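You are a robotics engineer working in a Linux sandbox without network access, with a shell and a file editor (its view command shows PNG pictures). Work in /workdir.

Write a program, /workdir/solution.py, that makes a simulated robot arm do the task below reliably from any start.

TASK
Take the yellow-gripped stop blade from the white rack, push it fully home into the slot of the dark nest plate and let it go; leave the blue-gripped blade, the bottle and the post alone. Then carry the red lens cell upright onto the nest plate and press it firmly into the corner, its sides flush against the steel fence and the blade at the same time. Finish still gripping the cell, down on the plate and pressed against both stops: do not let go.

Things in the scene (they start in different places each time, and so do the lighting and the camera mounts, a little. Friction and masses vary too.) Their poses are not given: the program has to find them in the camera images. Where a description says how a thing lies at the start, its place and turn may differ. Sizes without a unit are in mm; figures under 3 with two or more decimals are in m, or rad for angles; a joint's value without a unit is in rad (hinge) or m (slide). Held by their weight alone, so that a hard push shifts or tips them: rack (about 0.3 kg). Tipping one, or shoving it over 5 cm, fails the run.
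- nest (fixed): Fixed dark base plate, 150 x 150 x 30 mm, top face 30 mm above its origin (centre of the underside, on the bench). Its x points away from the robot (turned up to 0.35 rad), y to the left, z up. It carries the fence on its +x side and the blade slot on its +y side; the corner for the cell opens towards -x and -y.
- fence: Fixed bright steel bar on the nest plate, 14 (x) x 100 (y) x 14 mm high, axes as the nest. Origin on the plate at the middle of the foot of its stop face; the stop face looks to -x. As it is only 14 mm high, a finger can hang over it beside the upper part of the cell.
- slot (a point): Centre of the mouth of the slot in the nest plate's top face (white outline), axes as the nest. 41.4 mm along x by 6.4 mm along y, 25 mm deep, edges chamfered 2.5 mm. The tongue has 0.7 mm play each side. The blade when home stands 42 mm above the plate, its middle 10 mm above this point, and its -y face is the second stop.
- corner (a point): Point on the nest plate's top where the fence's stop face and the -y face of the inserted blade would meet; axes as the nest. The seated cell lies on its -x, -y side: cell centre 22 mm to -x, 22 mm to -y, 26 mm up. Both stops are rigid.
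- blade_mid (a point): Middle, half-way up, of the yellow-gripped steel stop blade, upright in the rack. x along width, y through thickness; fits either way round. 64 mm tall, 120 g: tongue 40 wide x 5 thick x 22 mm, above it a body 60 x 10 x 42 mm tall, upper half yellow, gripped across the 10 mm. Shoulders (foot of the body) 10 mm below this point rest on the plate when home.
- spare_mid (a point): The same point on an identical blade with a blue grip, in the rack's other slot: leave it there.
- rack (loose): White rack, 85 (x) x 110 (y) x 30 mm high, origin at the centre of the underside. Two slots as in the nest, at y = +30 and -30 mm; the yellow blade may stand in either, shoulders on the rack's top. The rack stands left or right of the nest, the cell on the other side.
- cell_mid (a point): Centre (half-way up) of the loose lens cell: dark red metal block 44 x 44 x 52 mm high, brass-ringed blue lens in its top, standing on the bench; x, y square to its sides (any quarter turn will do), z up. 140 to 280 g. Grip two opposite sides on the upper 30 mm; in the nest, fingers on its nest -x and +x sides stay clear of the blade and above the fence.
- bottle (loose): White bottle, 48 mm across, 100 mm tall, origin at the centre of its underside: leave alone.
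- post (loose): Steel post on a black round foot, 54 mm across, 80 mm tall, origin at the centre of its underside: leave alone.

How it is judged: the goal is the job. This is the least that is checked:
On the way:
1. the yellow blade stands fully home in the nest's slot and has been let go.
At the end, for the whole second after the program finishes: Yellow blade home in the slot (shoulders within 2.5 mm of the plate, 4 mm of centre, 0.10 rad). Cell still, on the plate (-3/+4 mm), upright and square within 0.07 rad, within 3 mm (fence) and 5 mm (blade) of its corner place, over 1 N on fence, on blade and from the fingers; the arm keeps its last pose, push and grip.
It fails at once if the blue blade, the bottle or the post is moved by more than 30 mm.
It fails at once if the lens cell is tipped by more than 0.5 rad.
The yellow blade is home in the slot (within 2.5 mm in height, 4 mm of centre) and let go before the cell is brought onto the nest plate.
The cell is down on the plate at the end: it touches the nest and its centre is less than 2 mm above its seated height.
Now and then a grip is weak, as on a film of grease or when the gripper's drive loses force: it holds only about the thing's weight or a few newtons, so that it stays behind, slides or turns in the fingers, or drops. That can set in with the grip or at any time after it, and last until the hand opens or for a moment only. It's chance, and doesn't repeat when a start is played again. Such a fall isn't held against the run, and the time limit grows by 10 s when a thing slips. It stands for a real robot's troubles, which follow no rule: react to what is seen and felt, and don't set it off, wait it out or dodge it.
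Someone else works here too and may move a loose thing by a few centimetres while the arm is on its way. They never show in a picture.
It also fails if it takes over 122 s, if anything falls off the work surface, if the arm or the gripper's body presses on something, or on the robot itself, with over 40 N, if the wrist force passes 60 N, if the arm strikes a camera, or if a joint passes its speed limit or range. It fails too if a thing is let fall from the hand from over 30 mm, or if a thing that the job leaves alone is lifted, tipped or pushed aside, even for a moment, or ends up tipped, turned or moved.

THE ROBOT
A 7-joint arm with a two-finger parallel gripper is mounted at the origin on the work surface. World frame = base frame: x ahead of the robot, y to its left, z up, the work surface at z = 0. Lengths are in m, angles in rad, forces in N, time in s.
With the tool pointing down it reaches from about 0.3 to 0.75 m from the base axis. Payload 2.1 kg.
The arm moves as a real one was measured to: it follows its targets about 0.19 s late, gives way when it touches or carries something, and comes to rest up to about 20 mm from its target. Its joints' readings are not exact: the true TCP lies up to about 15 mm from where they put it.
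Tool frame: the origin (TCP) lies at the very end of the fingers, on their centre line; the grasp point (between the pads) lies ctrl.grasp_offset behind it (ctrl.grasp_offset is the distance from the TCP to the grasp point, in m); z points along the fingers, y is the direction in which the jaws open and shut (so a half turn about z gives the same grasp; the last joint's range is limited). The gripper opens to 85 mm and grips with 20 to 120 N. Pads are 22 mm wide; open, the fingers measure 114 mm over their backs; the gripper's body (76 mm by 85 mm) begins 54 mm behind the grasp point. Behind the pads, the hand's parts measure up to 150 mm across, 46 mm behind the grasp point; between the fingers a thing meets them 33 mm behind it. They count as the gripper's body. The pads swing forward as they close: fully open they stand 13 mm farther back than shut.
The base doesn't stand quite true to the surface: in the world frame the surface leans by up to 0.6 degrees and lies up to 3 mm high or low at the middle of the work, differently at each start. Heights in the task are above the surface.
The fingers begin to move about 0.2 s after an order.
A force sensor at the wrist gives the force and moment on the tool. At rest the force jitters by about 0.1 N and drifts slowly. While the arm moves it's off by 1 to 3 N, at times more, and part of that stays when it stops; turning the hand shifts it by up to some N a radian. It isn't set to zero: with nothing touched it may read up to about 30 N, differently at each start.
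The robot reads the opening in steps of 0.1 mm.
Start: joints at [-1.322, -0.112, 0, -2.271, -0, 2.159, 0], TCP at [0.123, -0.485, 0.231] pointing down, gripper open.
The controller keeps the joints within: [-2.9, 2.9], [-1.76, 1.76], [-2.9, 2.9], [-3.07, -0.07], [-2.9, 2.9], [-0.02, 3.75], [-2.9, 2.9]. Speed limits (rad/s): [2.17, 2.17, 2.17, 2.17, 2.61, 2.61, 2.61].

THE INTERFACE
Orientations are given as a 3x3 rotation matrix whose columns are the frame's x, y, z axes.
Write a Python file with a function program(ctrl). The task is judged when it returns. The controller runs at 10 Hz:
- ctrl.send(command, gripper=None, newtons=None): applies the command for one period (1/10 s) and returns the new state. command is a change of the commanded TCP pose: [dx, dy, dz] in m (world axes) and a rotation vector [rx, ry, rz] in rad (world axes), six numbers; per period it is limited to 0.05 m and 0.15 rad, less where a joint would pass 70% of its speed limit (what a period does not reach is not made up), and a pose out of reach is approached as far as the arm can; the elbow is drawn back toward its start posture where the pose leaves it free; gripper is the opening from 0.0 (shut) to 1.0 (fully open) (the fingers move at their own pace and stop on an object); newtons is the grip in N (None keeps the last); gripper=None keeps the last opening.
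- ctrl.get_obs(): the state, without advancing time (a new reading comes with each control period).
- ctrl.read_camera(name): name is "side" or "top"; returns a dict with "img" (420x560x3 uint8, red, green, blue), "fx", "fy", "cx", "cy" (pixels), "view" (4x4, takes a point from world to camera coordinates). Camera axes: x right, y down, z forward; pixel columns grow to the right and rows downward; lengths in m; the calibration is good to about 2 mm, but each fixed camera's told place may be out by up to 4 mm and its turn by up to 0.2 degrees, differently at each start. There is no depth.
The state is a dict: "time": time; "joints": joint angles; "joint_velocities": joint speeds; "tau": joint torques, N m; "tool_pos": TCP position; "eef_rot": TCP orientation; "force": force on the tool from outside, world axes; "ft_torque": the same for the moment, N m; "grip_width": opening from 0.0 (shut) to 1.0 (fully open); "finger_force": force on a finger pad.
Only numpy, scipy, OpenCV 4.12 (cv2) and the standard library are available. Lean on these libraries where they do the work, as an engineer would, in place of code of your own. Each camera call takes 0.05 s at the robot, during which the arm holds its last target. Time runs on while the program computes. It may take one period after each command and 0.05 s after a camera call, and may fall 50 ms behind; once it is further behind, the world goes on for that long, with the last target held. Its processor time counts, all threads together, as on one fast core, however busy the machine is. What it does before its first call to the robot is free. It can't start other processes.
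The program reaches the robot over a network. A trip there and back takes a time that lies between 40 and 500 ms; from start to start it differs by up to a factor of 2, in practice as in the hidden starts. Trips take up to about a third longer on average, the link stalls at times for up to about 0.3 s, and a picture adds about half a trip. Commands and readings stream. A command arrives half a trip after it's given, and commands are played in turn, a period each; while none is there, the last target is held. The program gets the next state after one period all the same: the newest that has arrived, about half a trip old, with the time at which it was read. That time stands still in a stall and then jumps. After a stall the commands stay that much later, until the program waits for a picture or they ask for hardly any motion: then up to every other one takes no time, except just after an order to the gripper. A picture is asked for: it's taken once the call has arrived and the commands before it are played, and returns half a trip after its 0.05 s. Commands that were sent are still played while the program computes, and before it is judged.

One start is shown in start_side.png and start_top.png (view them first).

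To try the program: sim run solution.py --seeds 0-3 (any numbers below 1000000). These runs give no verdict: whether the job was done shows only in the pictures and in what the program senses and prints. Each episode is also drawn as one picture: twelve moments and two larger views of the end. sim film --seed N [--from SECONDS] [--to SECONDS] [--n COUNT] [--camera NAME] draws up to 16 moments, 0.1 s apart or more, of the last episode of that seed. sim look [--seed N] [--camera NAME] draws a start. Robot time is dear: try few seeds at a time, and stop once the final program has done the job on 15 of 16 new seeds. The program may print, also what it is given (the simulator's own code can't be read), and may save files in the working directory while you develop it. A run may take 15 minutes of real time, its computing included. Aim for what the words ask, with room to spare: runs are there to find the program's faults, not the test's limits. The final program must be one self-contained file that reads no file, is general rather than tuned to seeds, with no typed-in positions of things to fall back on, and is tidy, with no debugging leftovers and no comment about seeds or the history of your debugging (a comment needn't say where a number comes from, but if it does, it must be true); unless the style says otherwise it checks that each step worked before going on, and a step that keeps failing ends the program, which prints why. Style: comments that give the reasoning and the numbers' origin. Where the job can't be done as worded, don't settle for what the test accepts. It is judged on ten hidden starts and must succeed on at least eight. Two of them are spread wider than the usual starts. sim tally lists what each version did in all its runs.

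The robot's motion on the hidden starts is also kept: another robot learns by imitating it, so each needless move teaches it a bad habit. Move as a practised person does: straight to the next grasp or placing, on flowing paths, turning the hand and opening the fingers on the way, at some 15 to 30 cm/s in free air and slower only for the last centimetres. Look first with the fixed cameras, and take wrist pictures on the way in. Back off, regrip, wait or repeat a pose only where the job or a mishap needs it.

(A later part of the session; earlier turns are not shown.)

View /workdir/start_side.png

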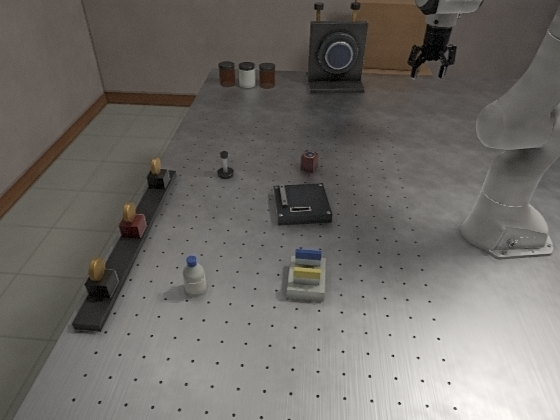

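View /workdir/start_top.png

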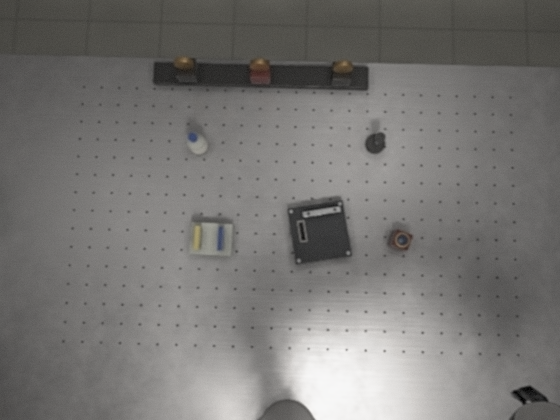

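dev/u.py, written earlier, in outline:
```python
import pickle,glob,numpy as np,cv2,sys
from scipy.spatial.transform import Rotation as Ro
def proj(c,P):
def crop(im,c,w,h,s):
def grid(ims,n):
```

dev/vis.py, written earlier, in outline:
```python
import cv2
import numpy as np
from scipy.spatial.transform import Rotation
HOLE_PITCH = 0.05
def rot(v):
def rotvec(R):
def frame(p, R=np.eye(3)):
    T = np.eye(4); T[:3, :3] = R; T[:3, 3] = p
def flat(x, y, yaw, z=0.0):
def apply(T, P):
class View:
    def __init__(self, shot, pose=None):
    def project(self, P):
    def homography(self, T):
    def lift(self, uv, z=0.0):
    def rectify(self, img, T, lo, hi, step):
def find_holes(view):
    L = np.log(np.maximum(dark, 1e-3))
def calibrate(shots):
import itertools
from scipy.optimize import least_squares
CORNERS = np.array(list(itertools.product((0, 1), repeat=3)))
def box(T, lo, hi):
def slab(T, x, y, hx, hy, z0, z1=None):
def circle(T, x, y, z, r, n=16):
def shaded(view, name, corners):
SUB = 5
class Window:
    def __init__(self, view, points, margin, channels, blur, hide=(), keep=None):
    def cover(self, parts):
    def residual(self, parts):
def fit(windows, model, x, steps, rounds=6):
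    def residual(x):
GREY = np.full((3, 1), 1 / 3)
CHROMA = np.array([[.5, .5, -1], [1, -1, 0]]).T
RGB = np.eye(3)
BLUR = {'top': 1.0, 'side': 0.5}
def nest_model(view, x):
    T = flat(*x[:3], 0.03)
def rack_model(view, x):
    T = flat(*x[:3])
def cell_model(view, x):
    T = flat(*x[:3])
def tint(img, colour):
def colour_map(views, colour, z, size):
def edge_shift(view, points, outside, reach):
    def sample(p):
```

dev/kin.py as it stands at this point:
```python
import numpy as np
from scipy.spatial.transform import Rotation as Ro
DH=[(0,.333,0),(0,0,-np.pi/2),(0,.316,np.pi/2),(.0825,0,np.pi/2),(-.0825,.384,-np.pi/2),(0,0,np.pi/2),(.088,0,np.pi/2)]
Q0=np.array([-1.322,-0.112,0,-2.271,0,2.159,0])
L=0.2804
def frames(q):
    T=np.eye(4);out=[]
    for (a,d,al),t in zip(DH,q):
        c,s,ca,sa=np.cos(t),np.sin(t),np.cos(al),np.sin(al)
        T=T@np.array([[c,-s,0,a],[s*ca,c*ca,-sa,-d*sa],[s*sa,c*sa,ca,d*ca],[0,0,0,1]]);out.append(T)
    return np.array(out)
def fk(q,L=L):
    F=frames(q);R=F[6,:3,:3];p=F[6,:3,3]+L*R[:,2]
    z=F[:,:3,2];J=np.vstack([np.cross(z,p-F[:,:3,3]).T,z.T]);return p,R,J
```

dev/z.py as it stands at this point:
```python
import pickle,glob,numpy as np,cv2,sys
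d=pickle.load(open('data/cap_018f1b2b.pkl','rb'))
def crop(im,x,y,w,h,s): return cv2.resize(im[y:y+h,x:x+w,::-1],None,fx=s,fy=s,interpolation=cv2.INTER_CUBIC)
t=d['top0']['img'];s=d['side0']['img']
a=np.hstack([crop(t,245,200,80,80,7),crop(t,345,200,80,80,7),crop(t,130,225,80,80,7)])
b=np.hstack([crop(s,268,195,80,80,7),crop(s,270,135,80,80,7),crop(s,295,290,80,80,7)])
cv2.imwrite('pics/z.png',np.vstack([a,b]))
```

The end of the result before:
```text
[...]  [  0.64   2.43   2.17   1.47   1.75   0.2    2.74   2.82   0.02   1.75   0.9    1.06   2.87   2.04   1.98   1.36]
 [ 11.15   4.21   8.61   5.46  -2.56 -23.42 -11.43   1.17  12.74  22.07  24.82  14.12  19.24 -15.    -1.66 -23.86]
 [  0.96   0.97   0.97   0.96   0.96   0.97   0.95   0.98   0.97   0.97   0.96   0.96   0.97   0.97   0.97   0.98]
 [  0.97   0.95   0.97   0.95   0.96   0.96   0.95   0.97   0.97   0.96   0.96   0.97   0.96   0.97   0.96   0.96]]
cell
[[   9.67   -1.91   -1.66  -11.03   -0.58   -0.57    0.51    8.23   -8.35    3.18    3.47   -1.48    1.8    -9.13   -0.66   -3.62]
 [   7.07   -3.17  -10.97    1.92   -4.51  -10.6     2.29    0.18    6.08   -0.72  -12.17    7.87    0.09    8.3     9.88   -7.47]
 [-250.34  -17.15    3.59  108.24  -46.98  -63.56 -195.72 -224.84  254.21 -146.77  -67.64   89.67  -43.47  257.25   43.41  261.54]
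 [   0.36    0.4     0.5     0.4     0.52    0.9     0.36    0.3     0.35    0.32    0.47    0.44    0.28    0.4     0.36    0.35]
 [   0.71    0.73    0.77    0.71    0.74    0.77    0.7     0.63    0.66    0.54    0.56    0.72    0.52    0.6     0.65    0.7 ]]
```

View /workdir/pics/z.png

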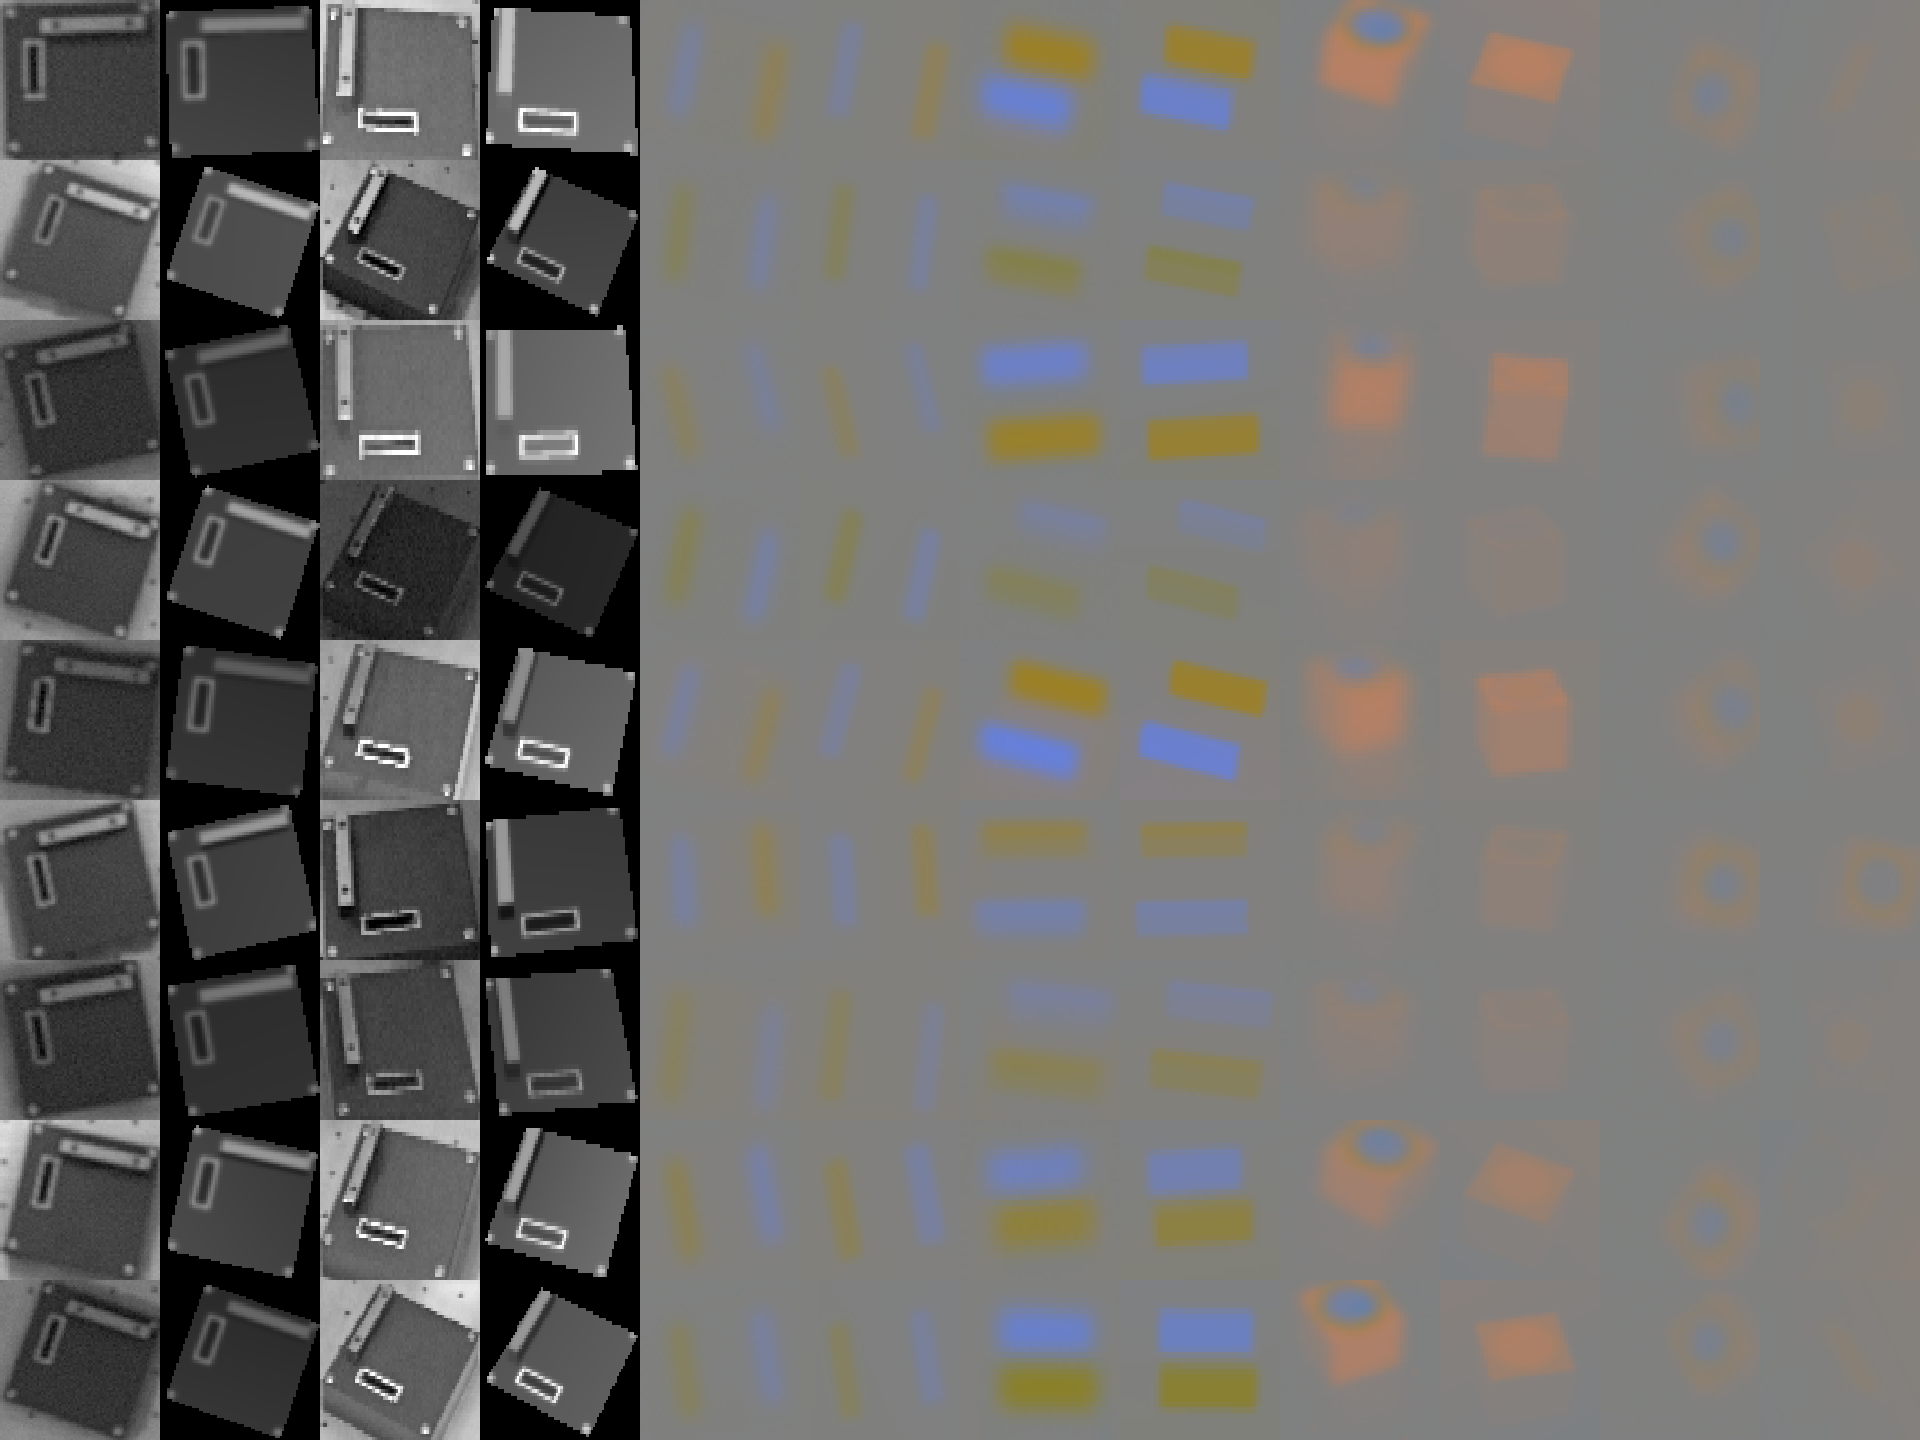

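```bash
cd /workdir; cat > dev/g.py <<'E'
from u import *
from vis import *
import vis
LUMA=np.array([[.299,.587,.114]]).T
S=[]
for f in sorted(glob.glob('data/cap*')):
    d=pickle.load(open(f,'rb'));sh={n:d[n+'0'] for n in('top','side')};ps=calibrate(sh);V={n:View(sh[n],ps[n]) for n in sh}
    x=find_nest(V)
    p=slab(flat(*x[:3],.03),0,0,.071,.071,0)
    xn=fit([Window(V['top'],p,1,GREY,1.5,keep=[p])],nest_model,x,[.002,.002,.03])[0]
    xy,Y=colour_map(V.values(),'yellow',.065,.008);B=colour_map(V.values(),'blue',.065,.008)[1];C=colour_map([V['top']],'red',.045,.018)[1]
    y=xy[Y.argmax()];B[abs(np.linalg.norm(xy-y,axis=1)-.06)>.02]=-1;b=xy[B.argmax()];x0=np.r_[y,np.arctan2(*(b-y)[::-1])-np.pi/2]
    xr=fit([Window(V[n],slab(flat(*x0),0,.03,.03,.035,.05,.072),5,CHROMA,1.3) for n in V],rack_model,x0,[.001,.001,.03])[0]
    c=xy[colour_map(V.values(),'red',.025,.016)[1].argmax()]
    ws=[Window(V[n],slab(flat(*c,0),0,0,.035,.035,0,.052),5,CHROMA,1.3) for n in V]
    xc,q=max([fit(ws,cell_model,np.r_[c,a],[.002,.002,.1]) for a in (0,.5,1)],key=lambda r:r[1]);print((xc[:2]-c)*1e3,q)
    S.append((V,xn,xr,xc))
pickle.dump(S,open('data/S.pkl','wb'))
E
cat > dev/g2.py <<'E'
from u import *
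from vis import *
S=pickle.load(open('data/S.pkl','rb'))
LUMA=np.array([[.299,.587,.114]]).T
def glob_fit(name,k,mk,model,g,gs,ps,rounds=5):
    g=np.array(g,float);X=[s[k].copy() for s in S];steps=np.r_[ps,gs]
    for it in range(rounds):
        H=0;b=0;keep=[]
        for s,x in zip(S,X):
            W=mk(s[0],x,g)
            def res(z,sc):
                out=[]
                for (w,bi),c in zip(W,sc):
                    w.blur=z[3+bi];out.append(w.residual(model(w.view,z[:3],z[3:]))/c)
                return out
            z=np.r_[x,g];sc=[r.std() for r in res(z,np.ones(9))];R=lambda z:np.concatenate(res(z,sc))
            r=R(z);J=np.array([(R(z+d)-R(z-d))/2 for d in np.diag(steps)]).T;w=1/(1+(r/3)**2)
            A=J.T@(J*w[:,None]);c=J.T@(r*w);Ai=np.linalg.inv(A[:3,:3])
            H=H+A[3:,3:]-A[3:,:3]@Ai@A[:3,3:];b=b+c[3:]-A[3:,:3]@Ai@c[:3];keep.append((Ai,A,c))
        dg=-np.linalg.solve(H+np.eye(len(g)),b);g+=dg*gs
        for x,(Ai,A,c) in zip(X,keep):x-=Ai@(c[:3]+A[:3,3:]@dg)*ps
    print(name,g)
    D=[]
    for s,x in zip(S,X):
        D.append([])
        for w,bi in mk(s[0],x,g):
            r=fit([w],lambda v,x:model(v,x,g),x,ps);D[-1].append(np.r_[(r[0]-x)*1e3,r[1]])
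    print(np.mean(D,0));print(np.std(D,0))
def nm(view,x,g):
    T=flat(*x,.03);g=g*1e-3;sx,sy=.01,.045
    parts=[('screw%d%d'%(i,j),circle(T,g[2]+g[4]*i,g[3]+g[4]*j,g[5],.0045)) for i in(-1,1) for j in(-1,1)]
    parts+=[('line',slab(T,sx,sy,g[6],g[7],0)),('slot',slab(T,sx,sy,g[8],g[9],0))]
    return parts+shaded(view,'fence',slab(T,g[10],g[11],.007,.05,0,.014))
def nk(V,x,g):
    p=slab(flat(*x,.03),0,0,.07,.07,0);return [(Window(V[n],p,1,LUMA,g[i],keep=[p]),i) for i,n in enumerate(V)]
glob_fit('nest',1,nk,nm,[1,.5,0,0,66,1,27.5,10,24.5,7,52,-14],[.1,.1]+[.7]*10,[.001,.001,.015])
def rm(view,x,g):
    T=flat(*x);parts=[];g=g*1e-3
    for name,y in sorted([('yellow',0),('blue',.06)],key=lambda b:-np.linalg.norm(apply(T,[0,b[1],.06])-view.eye)):
        parts+=[(None,slab(T,0,y,.03,.005,.03,.051))]+shaded(view,name,slab(T,0,y,g[2],g[3],g[4],g[5]))
    return parts
def rk(V,x,g): return [(Window(V[n],slab(flat(*x),0,.03,.03,.035,.05,.072),5,CHROMA,g[i]),i) for i,n in enumerate(V)]
glob_fit('rack',2,rk,rm,[1.3,1.3,30,5,51,72],[.1,.1]+[.7]*4,[.001,.001,.03])
def cm(view,x,g):
    T=flat(*x);g=g*1e-3
    return shaded(view,'cell',slab(T,0,0,.022,.022,0,.052))+[('ring',circle(T,0,0,g[4],g[5])),('lens',circle(T,0,0,g[4],g[6]))]
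def ck(V,x,g): return [(Window(V[n],slab(flat(*x),0,0,.022,.022,0,.052),3,ch,g[i+2*j]),i+2*j) for j,ch in enumerate((CHROMA,LUMA)) for i,n in enumerate(V)]
glob_fit('cell',3,ck,cm,[1.3,1.3,1,.5,53,19,15],[.1]*4+[.7]*3,[.001,.001,.05])
E
export OMP_NUM_THREADS=1; python3 dev/g.py; python3 dev/g2.py
```

```text
[ 1.35 14.13] 0.6891613980302387
[  3.19 -13.14] 0.9286648948293924
[ 2.28 -3.29] 0.7868583582321085
[ 2.89 -6.  ] 0.5832733813594833
[ 4.28 -8.89] 0.8716793132497871
[ -1.96 -12.55] 0.9273626007337554
[ 1.35 -9.99] 0.9319313589375999
[-3.47  7.57] 0.46521612994789996
[-0.44 13.26] 0.6330745795011585
[-3.97 -1.34] 0.44369349558843185
[  3.71 -12.  ] 0.9552887744894142
[ 0.21 12.35] 0.6893949997691501
[-0.39  3.5 ] 0.377699099684201
[  7.24 -10.35] 0.9396138727978365
[ -2.3  -13.05] 0.9606464640012595
[ -2.73 -12.48] 0.8814159974099571
nest [  0.94   0.45   0.82   0.17  65.78  -0.49  28.14   9.29  24.72   5.37  51.05 -12.36]
[[-0.15  0.05  0.15  0.89]
 [ 0.28 -0.03  2.19  0.88]]
[[0.08 0.1  0.94 0.02]
 [0.23 0.13 3.17 0.03]]
rack [ 2.08  1.95 29.74  5.12 51.72 72.03]
[[-0.15 -0.   -1.81  0.99]
 [ 0.01 -0.34  1.59  1.  ]]
[[0.44 0.42 3.24 0.01]
 [0.34 0.7  3.79 0.  ]]
cell [ 2.    1.98  1.03  0.63 54.1  19.7  13.72]
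[[ -0.77  -1.16 -11.9    0.81]
 [  0.21  -0.93 -14.7    0.89]
 [  0.37  -0.02   5.21   0.81]
 [ -0.33   1.4  -28.3    0.69]]
[[ 3.01  4.28 81.53  0.25]
 [ 1.14  3.39 36.35  0.13]
 [ 2.22  4.47 42.37  0.07]
 [ 1.    3.38 50.8   0.12]]
```

```bash
cd /workdir; cat > dev/hm.py <<'E'
from u import *
from vis import *
import kin
def tcp(q):
    p,R,_=kin.fk(q);return frame(p,R)
def cap(T,h=.39,r=.035):
    return circle(T,0,0,-h,r,48),circle(T,0,0,-h,r+.002,48)
def ring(T,view,h=.1734,r=.0375):
    e=apply(np.linalg.inv(T),view.eye);a0=np.arctan2(e[1],e[0]);a=a0+np.linspace(-1.25,1.25,25)
    P=np.c_[r*np.cos(a),r*np.sin(a),np.full(len(a),-h)];O=P*[.999,.999,1]
    t=np.c_[-np.sin(a),np.cos(a),0*a];n=np.cross(t,e-P);n*=-np.sign(n[:,2:]);O=P+.002*n/np.linalg.norm(n,axis=1,keepdims=True)
    Ps=[P];Os=[O]
    for s in(-1,1):
        a=a0+s*np.pi/2;z=np.linspace(-h+.012,-h+.045,8);P=np.c_[np.full(8,r*np.cos(a)),np.full(8,r*np.sin(a)),z];Ps.append(P);Os.append(P*[1.05,1.05,1])
    return apply(T,np.vstack(Ps)),apply(T,np.vstack(Os))
if __name__=='__main__':
  ims=[]
  for f in sorted(glob.glob('data/e1_*')):
    log,pics=pickle.load(open(f,'rb'));ps=calibrate({'side':pics[0][0],'top':pics[0][1]})
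    B=np.linalg.inv(ps['top'])@pics[0][1]['view']
    for a,b,o,n in pics[1:]:
        T=B@tcp(o['joints'])
        for nm,sh in(('top',b),('side',a)):
            v=View(sh,ps[nm]);P,O=cap(T) if nm=='top' else ring(T,v)
            s,g,(uv,N,d,good)=edge_shift(v,P,O,12);print(nm,s,g,d[good].mean().round(2),d[good].std().round(2),end=' | ')
            c=uv.mean(0);im=crop(sh['img'],c,60,60,5)
            for p,n_,dd,gg in zip(uv,N,d,good):
                cv2.circle(im,np.int32((p-c)*5+150),1,(0,0,255));cv2.circle(im,np.int32((p+n_*dd-c)*5+150),1,(0,255,0) if gg else (255,0,0))
            ims.append(im)
        print()
  cv2.imwrite('pics/z.png',grid(ims,6))
E
python3 dev/hm.py
```

View /workdir/pics/z.png

```text
top [-8.16 -1.29] 0.4791666666666667 -0.41 0.65 | side [-0.73 -0.63] 0.975609756097561 -0.38 0.71 | 
top [0.39 4.14] 0.4583333333333333 -0.38 0.81 | side [-1.68 -0.67] 0.9512195121951219 -0.45 0.71 | 
top [11.    1.03] 0.5208333333333334 -0.05 0.51 | side [-1.4  0. ] 0.8292682926829268 -0.27 0.69 | 
top [11.6   0.61] 0.5416666666666666 -0.04 0.62 | side [-0.48  0.03] 0.7804878048780488 -0.12 0.6 | 
top [-0.17 -1.3 ] 0.5 -0.3 1.03 | side [-0.69 -0.45] 0.8048780487804879 -0.25 0.67 | 
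top [-8.58 -2.83] 0.5208333333333334 -0.3 0.76 | side [ 0.71 -0.69] 0.7560975609756098 -0.27 0.58 | 
top [-11.09   2.4 ] 0.4583333333333333 -0.34 0.59 | side [1.06 1.34] 1.0 -0.33 0.77 | 
top [-3.77  2.53] 0.4791666666666667 -0.48 0.64 | side [2.05 1.6 ] 0.9024390243902439 -0.3 0.6 | 
top [2.09 1.83] 0.4583333333333333 -0.39 0.61 | side [3.06 2.55] 0.9024390243902439 -0.31 0.61 | 
top [8.61 4.2 ] 0.4583333333333333 -0.2 0.45 | side [3.24 2.37] 0.7804878048780488 -0.12 0.52 | 
top [-3.12  2.64] 0.5 -0.52 0.68 | side [2.09 1.77] 0.7804878048780488 -0.35 0.65 | 
top [-11.5    0.88] 0.5 -0.33 0.66 | side [0.93 1.08] 0.926829268292683 -0.38 0.64 |
```

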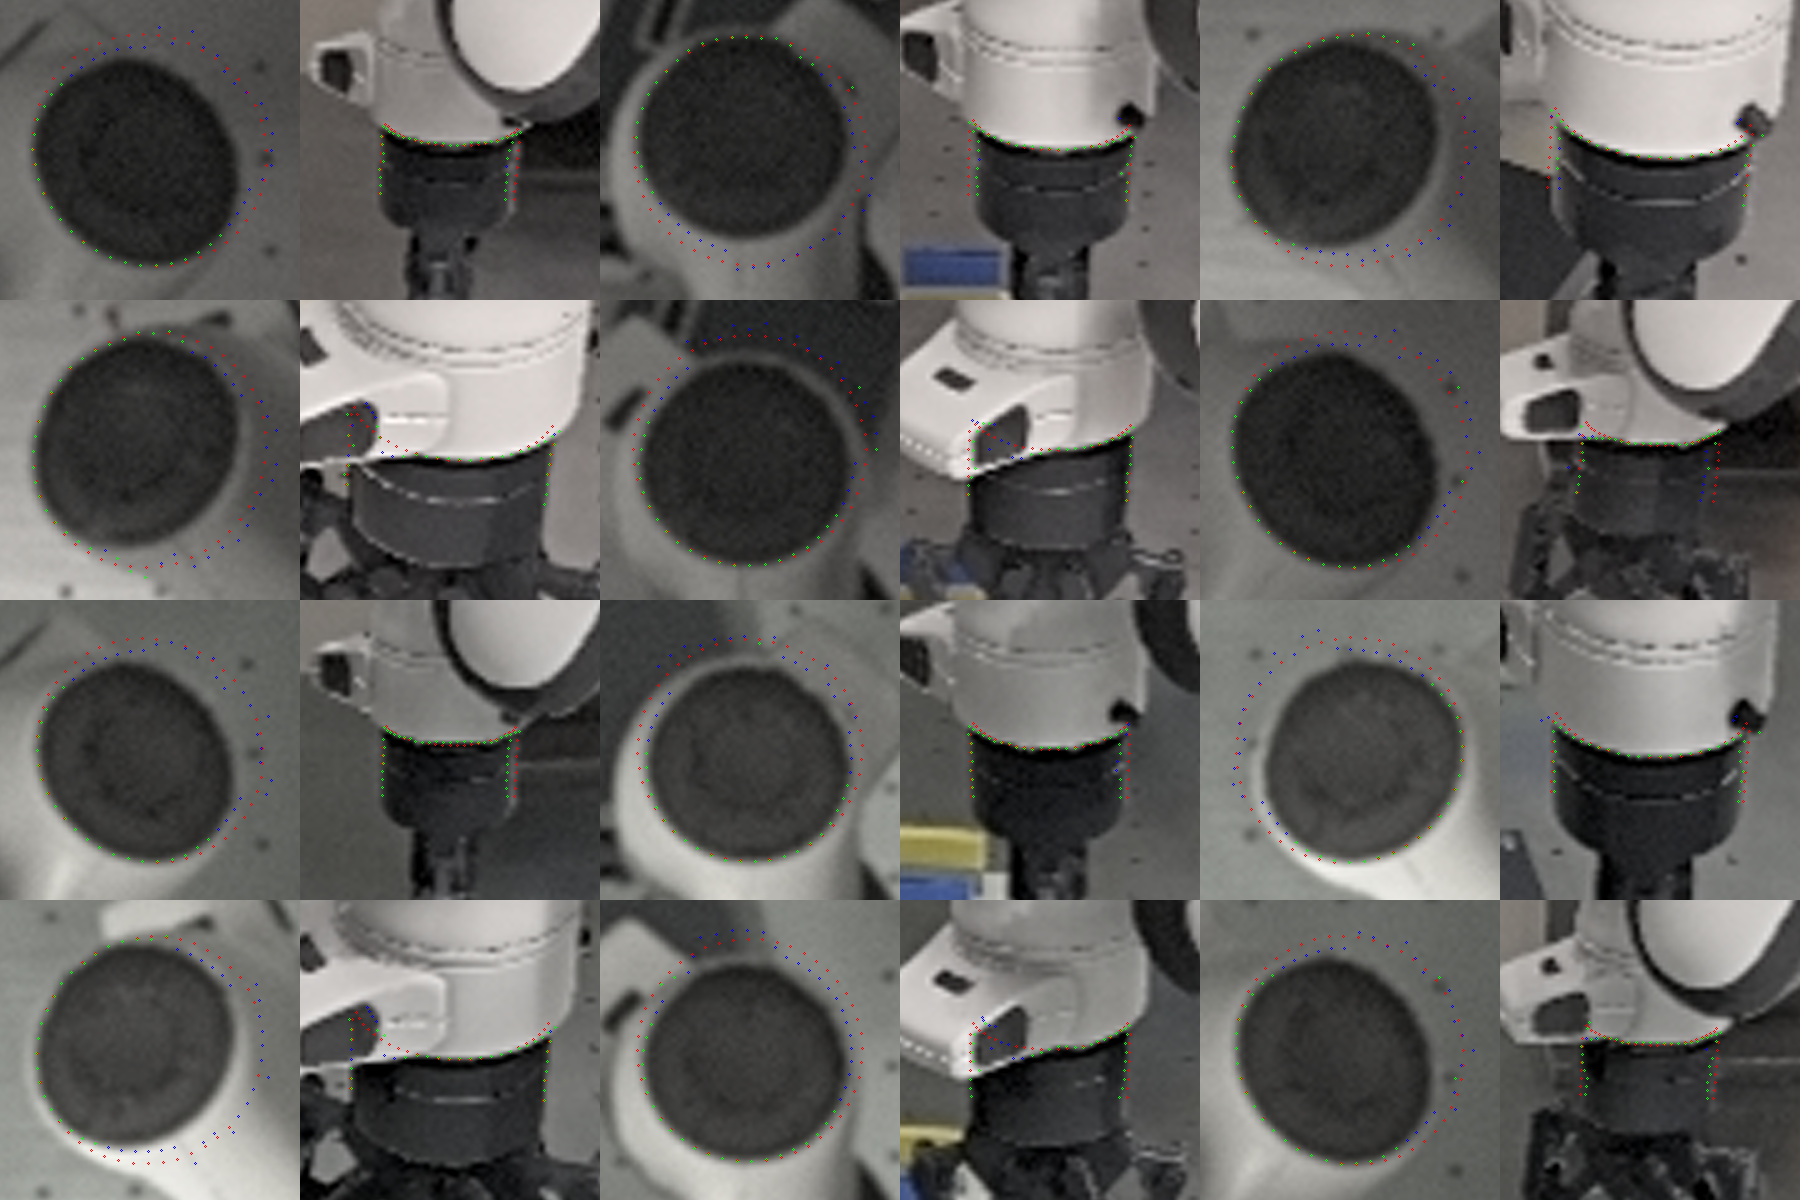

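```bash
cd /workdir; cat > dev/hm2.py <<'E'
from u import *
from vis import *
import kin
np.set_printoptions(precision=2)
def tcp(q):
    p,R,_=kin.fk(q);return frame(p,R)
def marks(nm,T,view,g):
    g=g*1e-3
    if nm=='top': return circle(T,0,0,-g[0],g[1],48),circle(T,0,0,-g[0],g[1]+.002,48),np.ones(48,bool)
    h,r,rc=g[2:5]
    e=apply(np.linalg.inv(T),view.eye);a0=np.arctan2(e[1],e[0]);a=a0+np.linspace(-1.1,1.1,25)
    ok=(np.cos(a-np.pi/4)<.6)&(np.cos(a-np.pi/4)>-.97)
    P=np.c_[r*np.cos(a),r*np.sin(a),np.full(len(a),-h)]
    t=np.c_[-np.sin(a),np.cos(a),0*a];n=np.cross(t,e-P);n*=-np.sign(n[:,2:]);O=P+.002*n/np.linalg.norm(n,axis=1,keepdims=True)
    Ps=[P];Os=[O]
    for s in(-1,1):
        a=a0+s*np.pi/2;z=np.linspace(-.15,-.12,8);P=np.c_[np.full(8,rc*np.cos(a)),np.full(8,rc*np.sin(a)),z];Ps.append(P);Os.append(P*[1.05,1.05,1])
    return apply(T,np.vstack(Ps)),apply(T,np.vstack(Os)),np.r_[ok,np.ones(16,bool)]
D=[]
for f in sorted(glob.glob('data/e1_*')):
    log,pics=pickle.load(open(f,'rb'));ps=calibrate({'side':pics[0][0],'top':pics[0][1]})
    Bs=[np.linalg.inv(ps['top'])@pics[0][1]['view'],np.linalg.inv(ps['side'])@pics[0][0]['view']]
    B=frame((Bs[0][:3,3]+Bs[1][:3,3])/2,Ro.from_matrix([b[:3,:3] for b in Bs]).mean().as_matrix())
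    D.append((B,[(nm,View(sh,ps[nm]),o['joints']) for a,b,o,n in pics[1:] for nm,sh in(('top',b),('side',a))]))
g=np.array([362,31.5,180,43,36.]);X=np.zeros((2,13));sig=np.r_[[.005]*7,[.002]*3,[.0015]*3]
pose=lambda B,x,q:frame(x[7:10],rot(x[10:]))@B@tcp(q+x[:7])
for it in range(3):
    M=[];ims=[]
    for i,(B,L) in enumerate(D):
        for nm,v,q in L:
            P,O,ok=marks(nm,pose(B,X[i]*sig,q),v,g);s,gg,(uv,N,d,good)=edge_shift(v,P[ok],O[ok],12)
            M.append((i,nm,v,q,ok,uv+N*d[:,None],N,good))
            c=uv.mean(0);im=crop(v.img.clip(0,255).astype(np.uint8),c,60,60,5)
            for p,n_,dd,gg in zip(uv,N,d,good):
                cv2.circle(im,np.int32((p-c)*5+150),1,(0,0,255));cv2.circle(im,np.int32((p+n_*dd-c)*5+150),1,(0,255,0) if gg else (255,0,0))
            ims.append(im)
            if it==2:print(i,nm,s,good.mean().round(2),d[good].std().round(2))
    def res(z):
        X=z[5:].reshape(2,13);r=[]
        for i,nm,v,q,ok,pts,N,good in M:
            P=marks(nm,pose(D[i][0],X[i]*sig,q),v,z[:5])[0][ok];e=((v.project(P)-pts)*N).sum(1)[good]/.3;r.append(np.sign(e)*np.sqrt(np.log1p(e*e))*.5)
        return np.concatenate(r+[z[5:]])
    s=least_squares(res,np.r_[g,X.ravel()],diff_step=None,x_scale=1,max_nfev=15);g=s.x[:5];X=s.x[5:].reshape(2,13)
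    C=np.sqrt(np.diag(np.linalg.inv(s.jac.T@s.jac)));print(g,C[:5]);print(X*sig*1e3);print(C[5:18]*sig*1e3)
cv2.imwrite('pics/z.png',grid(ims,6))
E
python3 dev/hm2.py
```

View /workdir/pics/z.png

```text
[350.28  33.01 179.97  43.33  35.78] [1.93 0.07 1.81 0.75 0.2 ]
[[ 0.66  2.79  0.94 -4.06  3.51 -3.27 -0.08  1.2   0.09  0.38  0.45  0.43  0.06]
 [ 0.81  2.66  2.49 -4.45  6.19 -2.25  0.12 -1.15  1.47 -0.47  0.23  0.01  0.08]]
[3.35 2.69 3.43 2.31 3.73 3.56 4.99 0.78 0.52 1.62 0.91 1.37 1.46]
[350.36  33.01 179.92  43.33  35.84] [1.95 0.07 1.83 0.74 0.2 ]
[[ 0.7   2.73  1.12 -3.92  3.83 -3.14 -0.07  1.2   0.04  0.32  0.52  0.4   0.06]
 [ 0.83  2.69  2.52 -4.41  6.07 -2.23  0.14 -1.17  1.4  -0.45  0.21 -0.03  0.08]]
[3.36 2.69 3.43 2.32 3.7  3.54 4.99 0.78 0.52 1.62 0.91 1.37 1.46]
0 top [-0.05 -0.02] 1.0 0.68
0 side [-0.56 -0.08] 1.0 0.5
0 top [-0.    0.05] 1.0 0.26
0 side [-0.15 -0.13] 0.94 0.38
0 top [-0.18 -0.25] 1.0 0.59
0 side [0.16 0.02] 0.97 0.49
0 top [ 0.01 -0.18] 1.0 0.69
0 side [ 0.87 -0.15] 0.94 0.59
0 top [-0.01  0.06] 1.0 0.27
0 side [ 0.06 -0.01] 1.0 0.39
0 top [-0.04  0.02] 1.0 0.76
0 side [0.45 0.05] 0.94 0.62
1 top [0.02 0.02] 1.0 0.75
1 side [-0.53 -0.14] 1.0 0.44
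1 top [-0.03  0.12] 1.0 0.28
1 side [-0.13 -0.06] 0.94 0.33
1 top [-0.13 -0.23] 1.0 0.46
1 side [0.19 0.01] 0.91 0.34
1 top [-0.29 -0.5 ] 1.0 0.55
1 side [ 1.01 -0.22] 0.94 0.45
1 top [-0.05  0.01] 1.0 0.28
1 side [-0.29  0.29] 1.0 0.43
1 top [0.06 0.06] 1.0 0.74
1 side [0.18 0.05] 0.94 0.51
[350.36  33.01 179.95  43.35  35.81] [1.95 0.07 1.83 0.75 0.2 ]
[[ 0.68  2.85  0.99 -3.89  3.41 -3.27 -0.08  1.17  0.06  0.36  0.49  0.42  0.06]
 [ 0.83  2.67  2.52 -4.41  6.07 -2.17  0.14 -1.17  1.39 -0.49  0.2  -0.02  0.08]]
[3.35 2.69 3.43 2.32 3.71 3.54 4.99 0.78 0.52 1.62 0.91 1.37 1.46]
```

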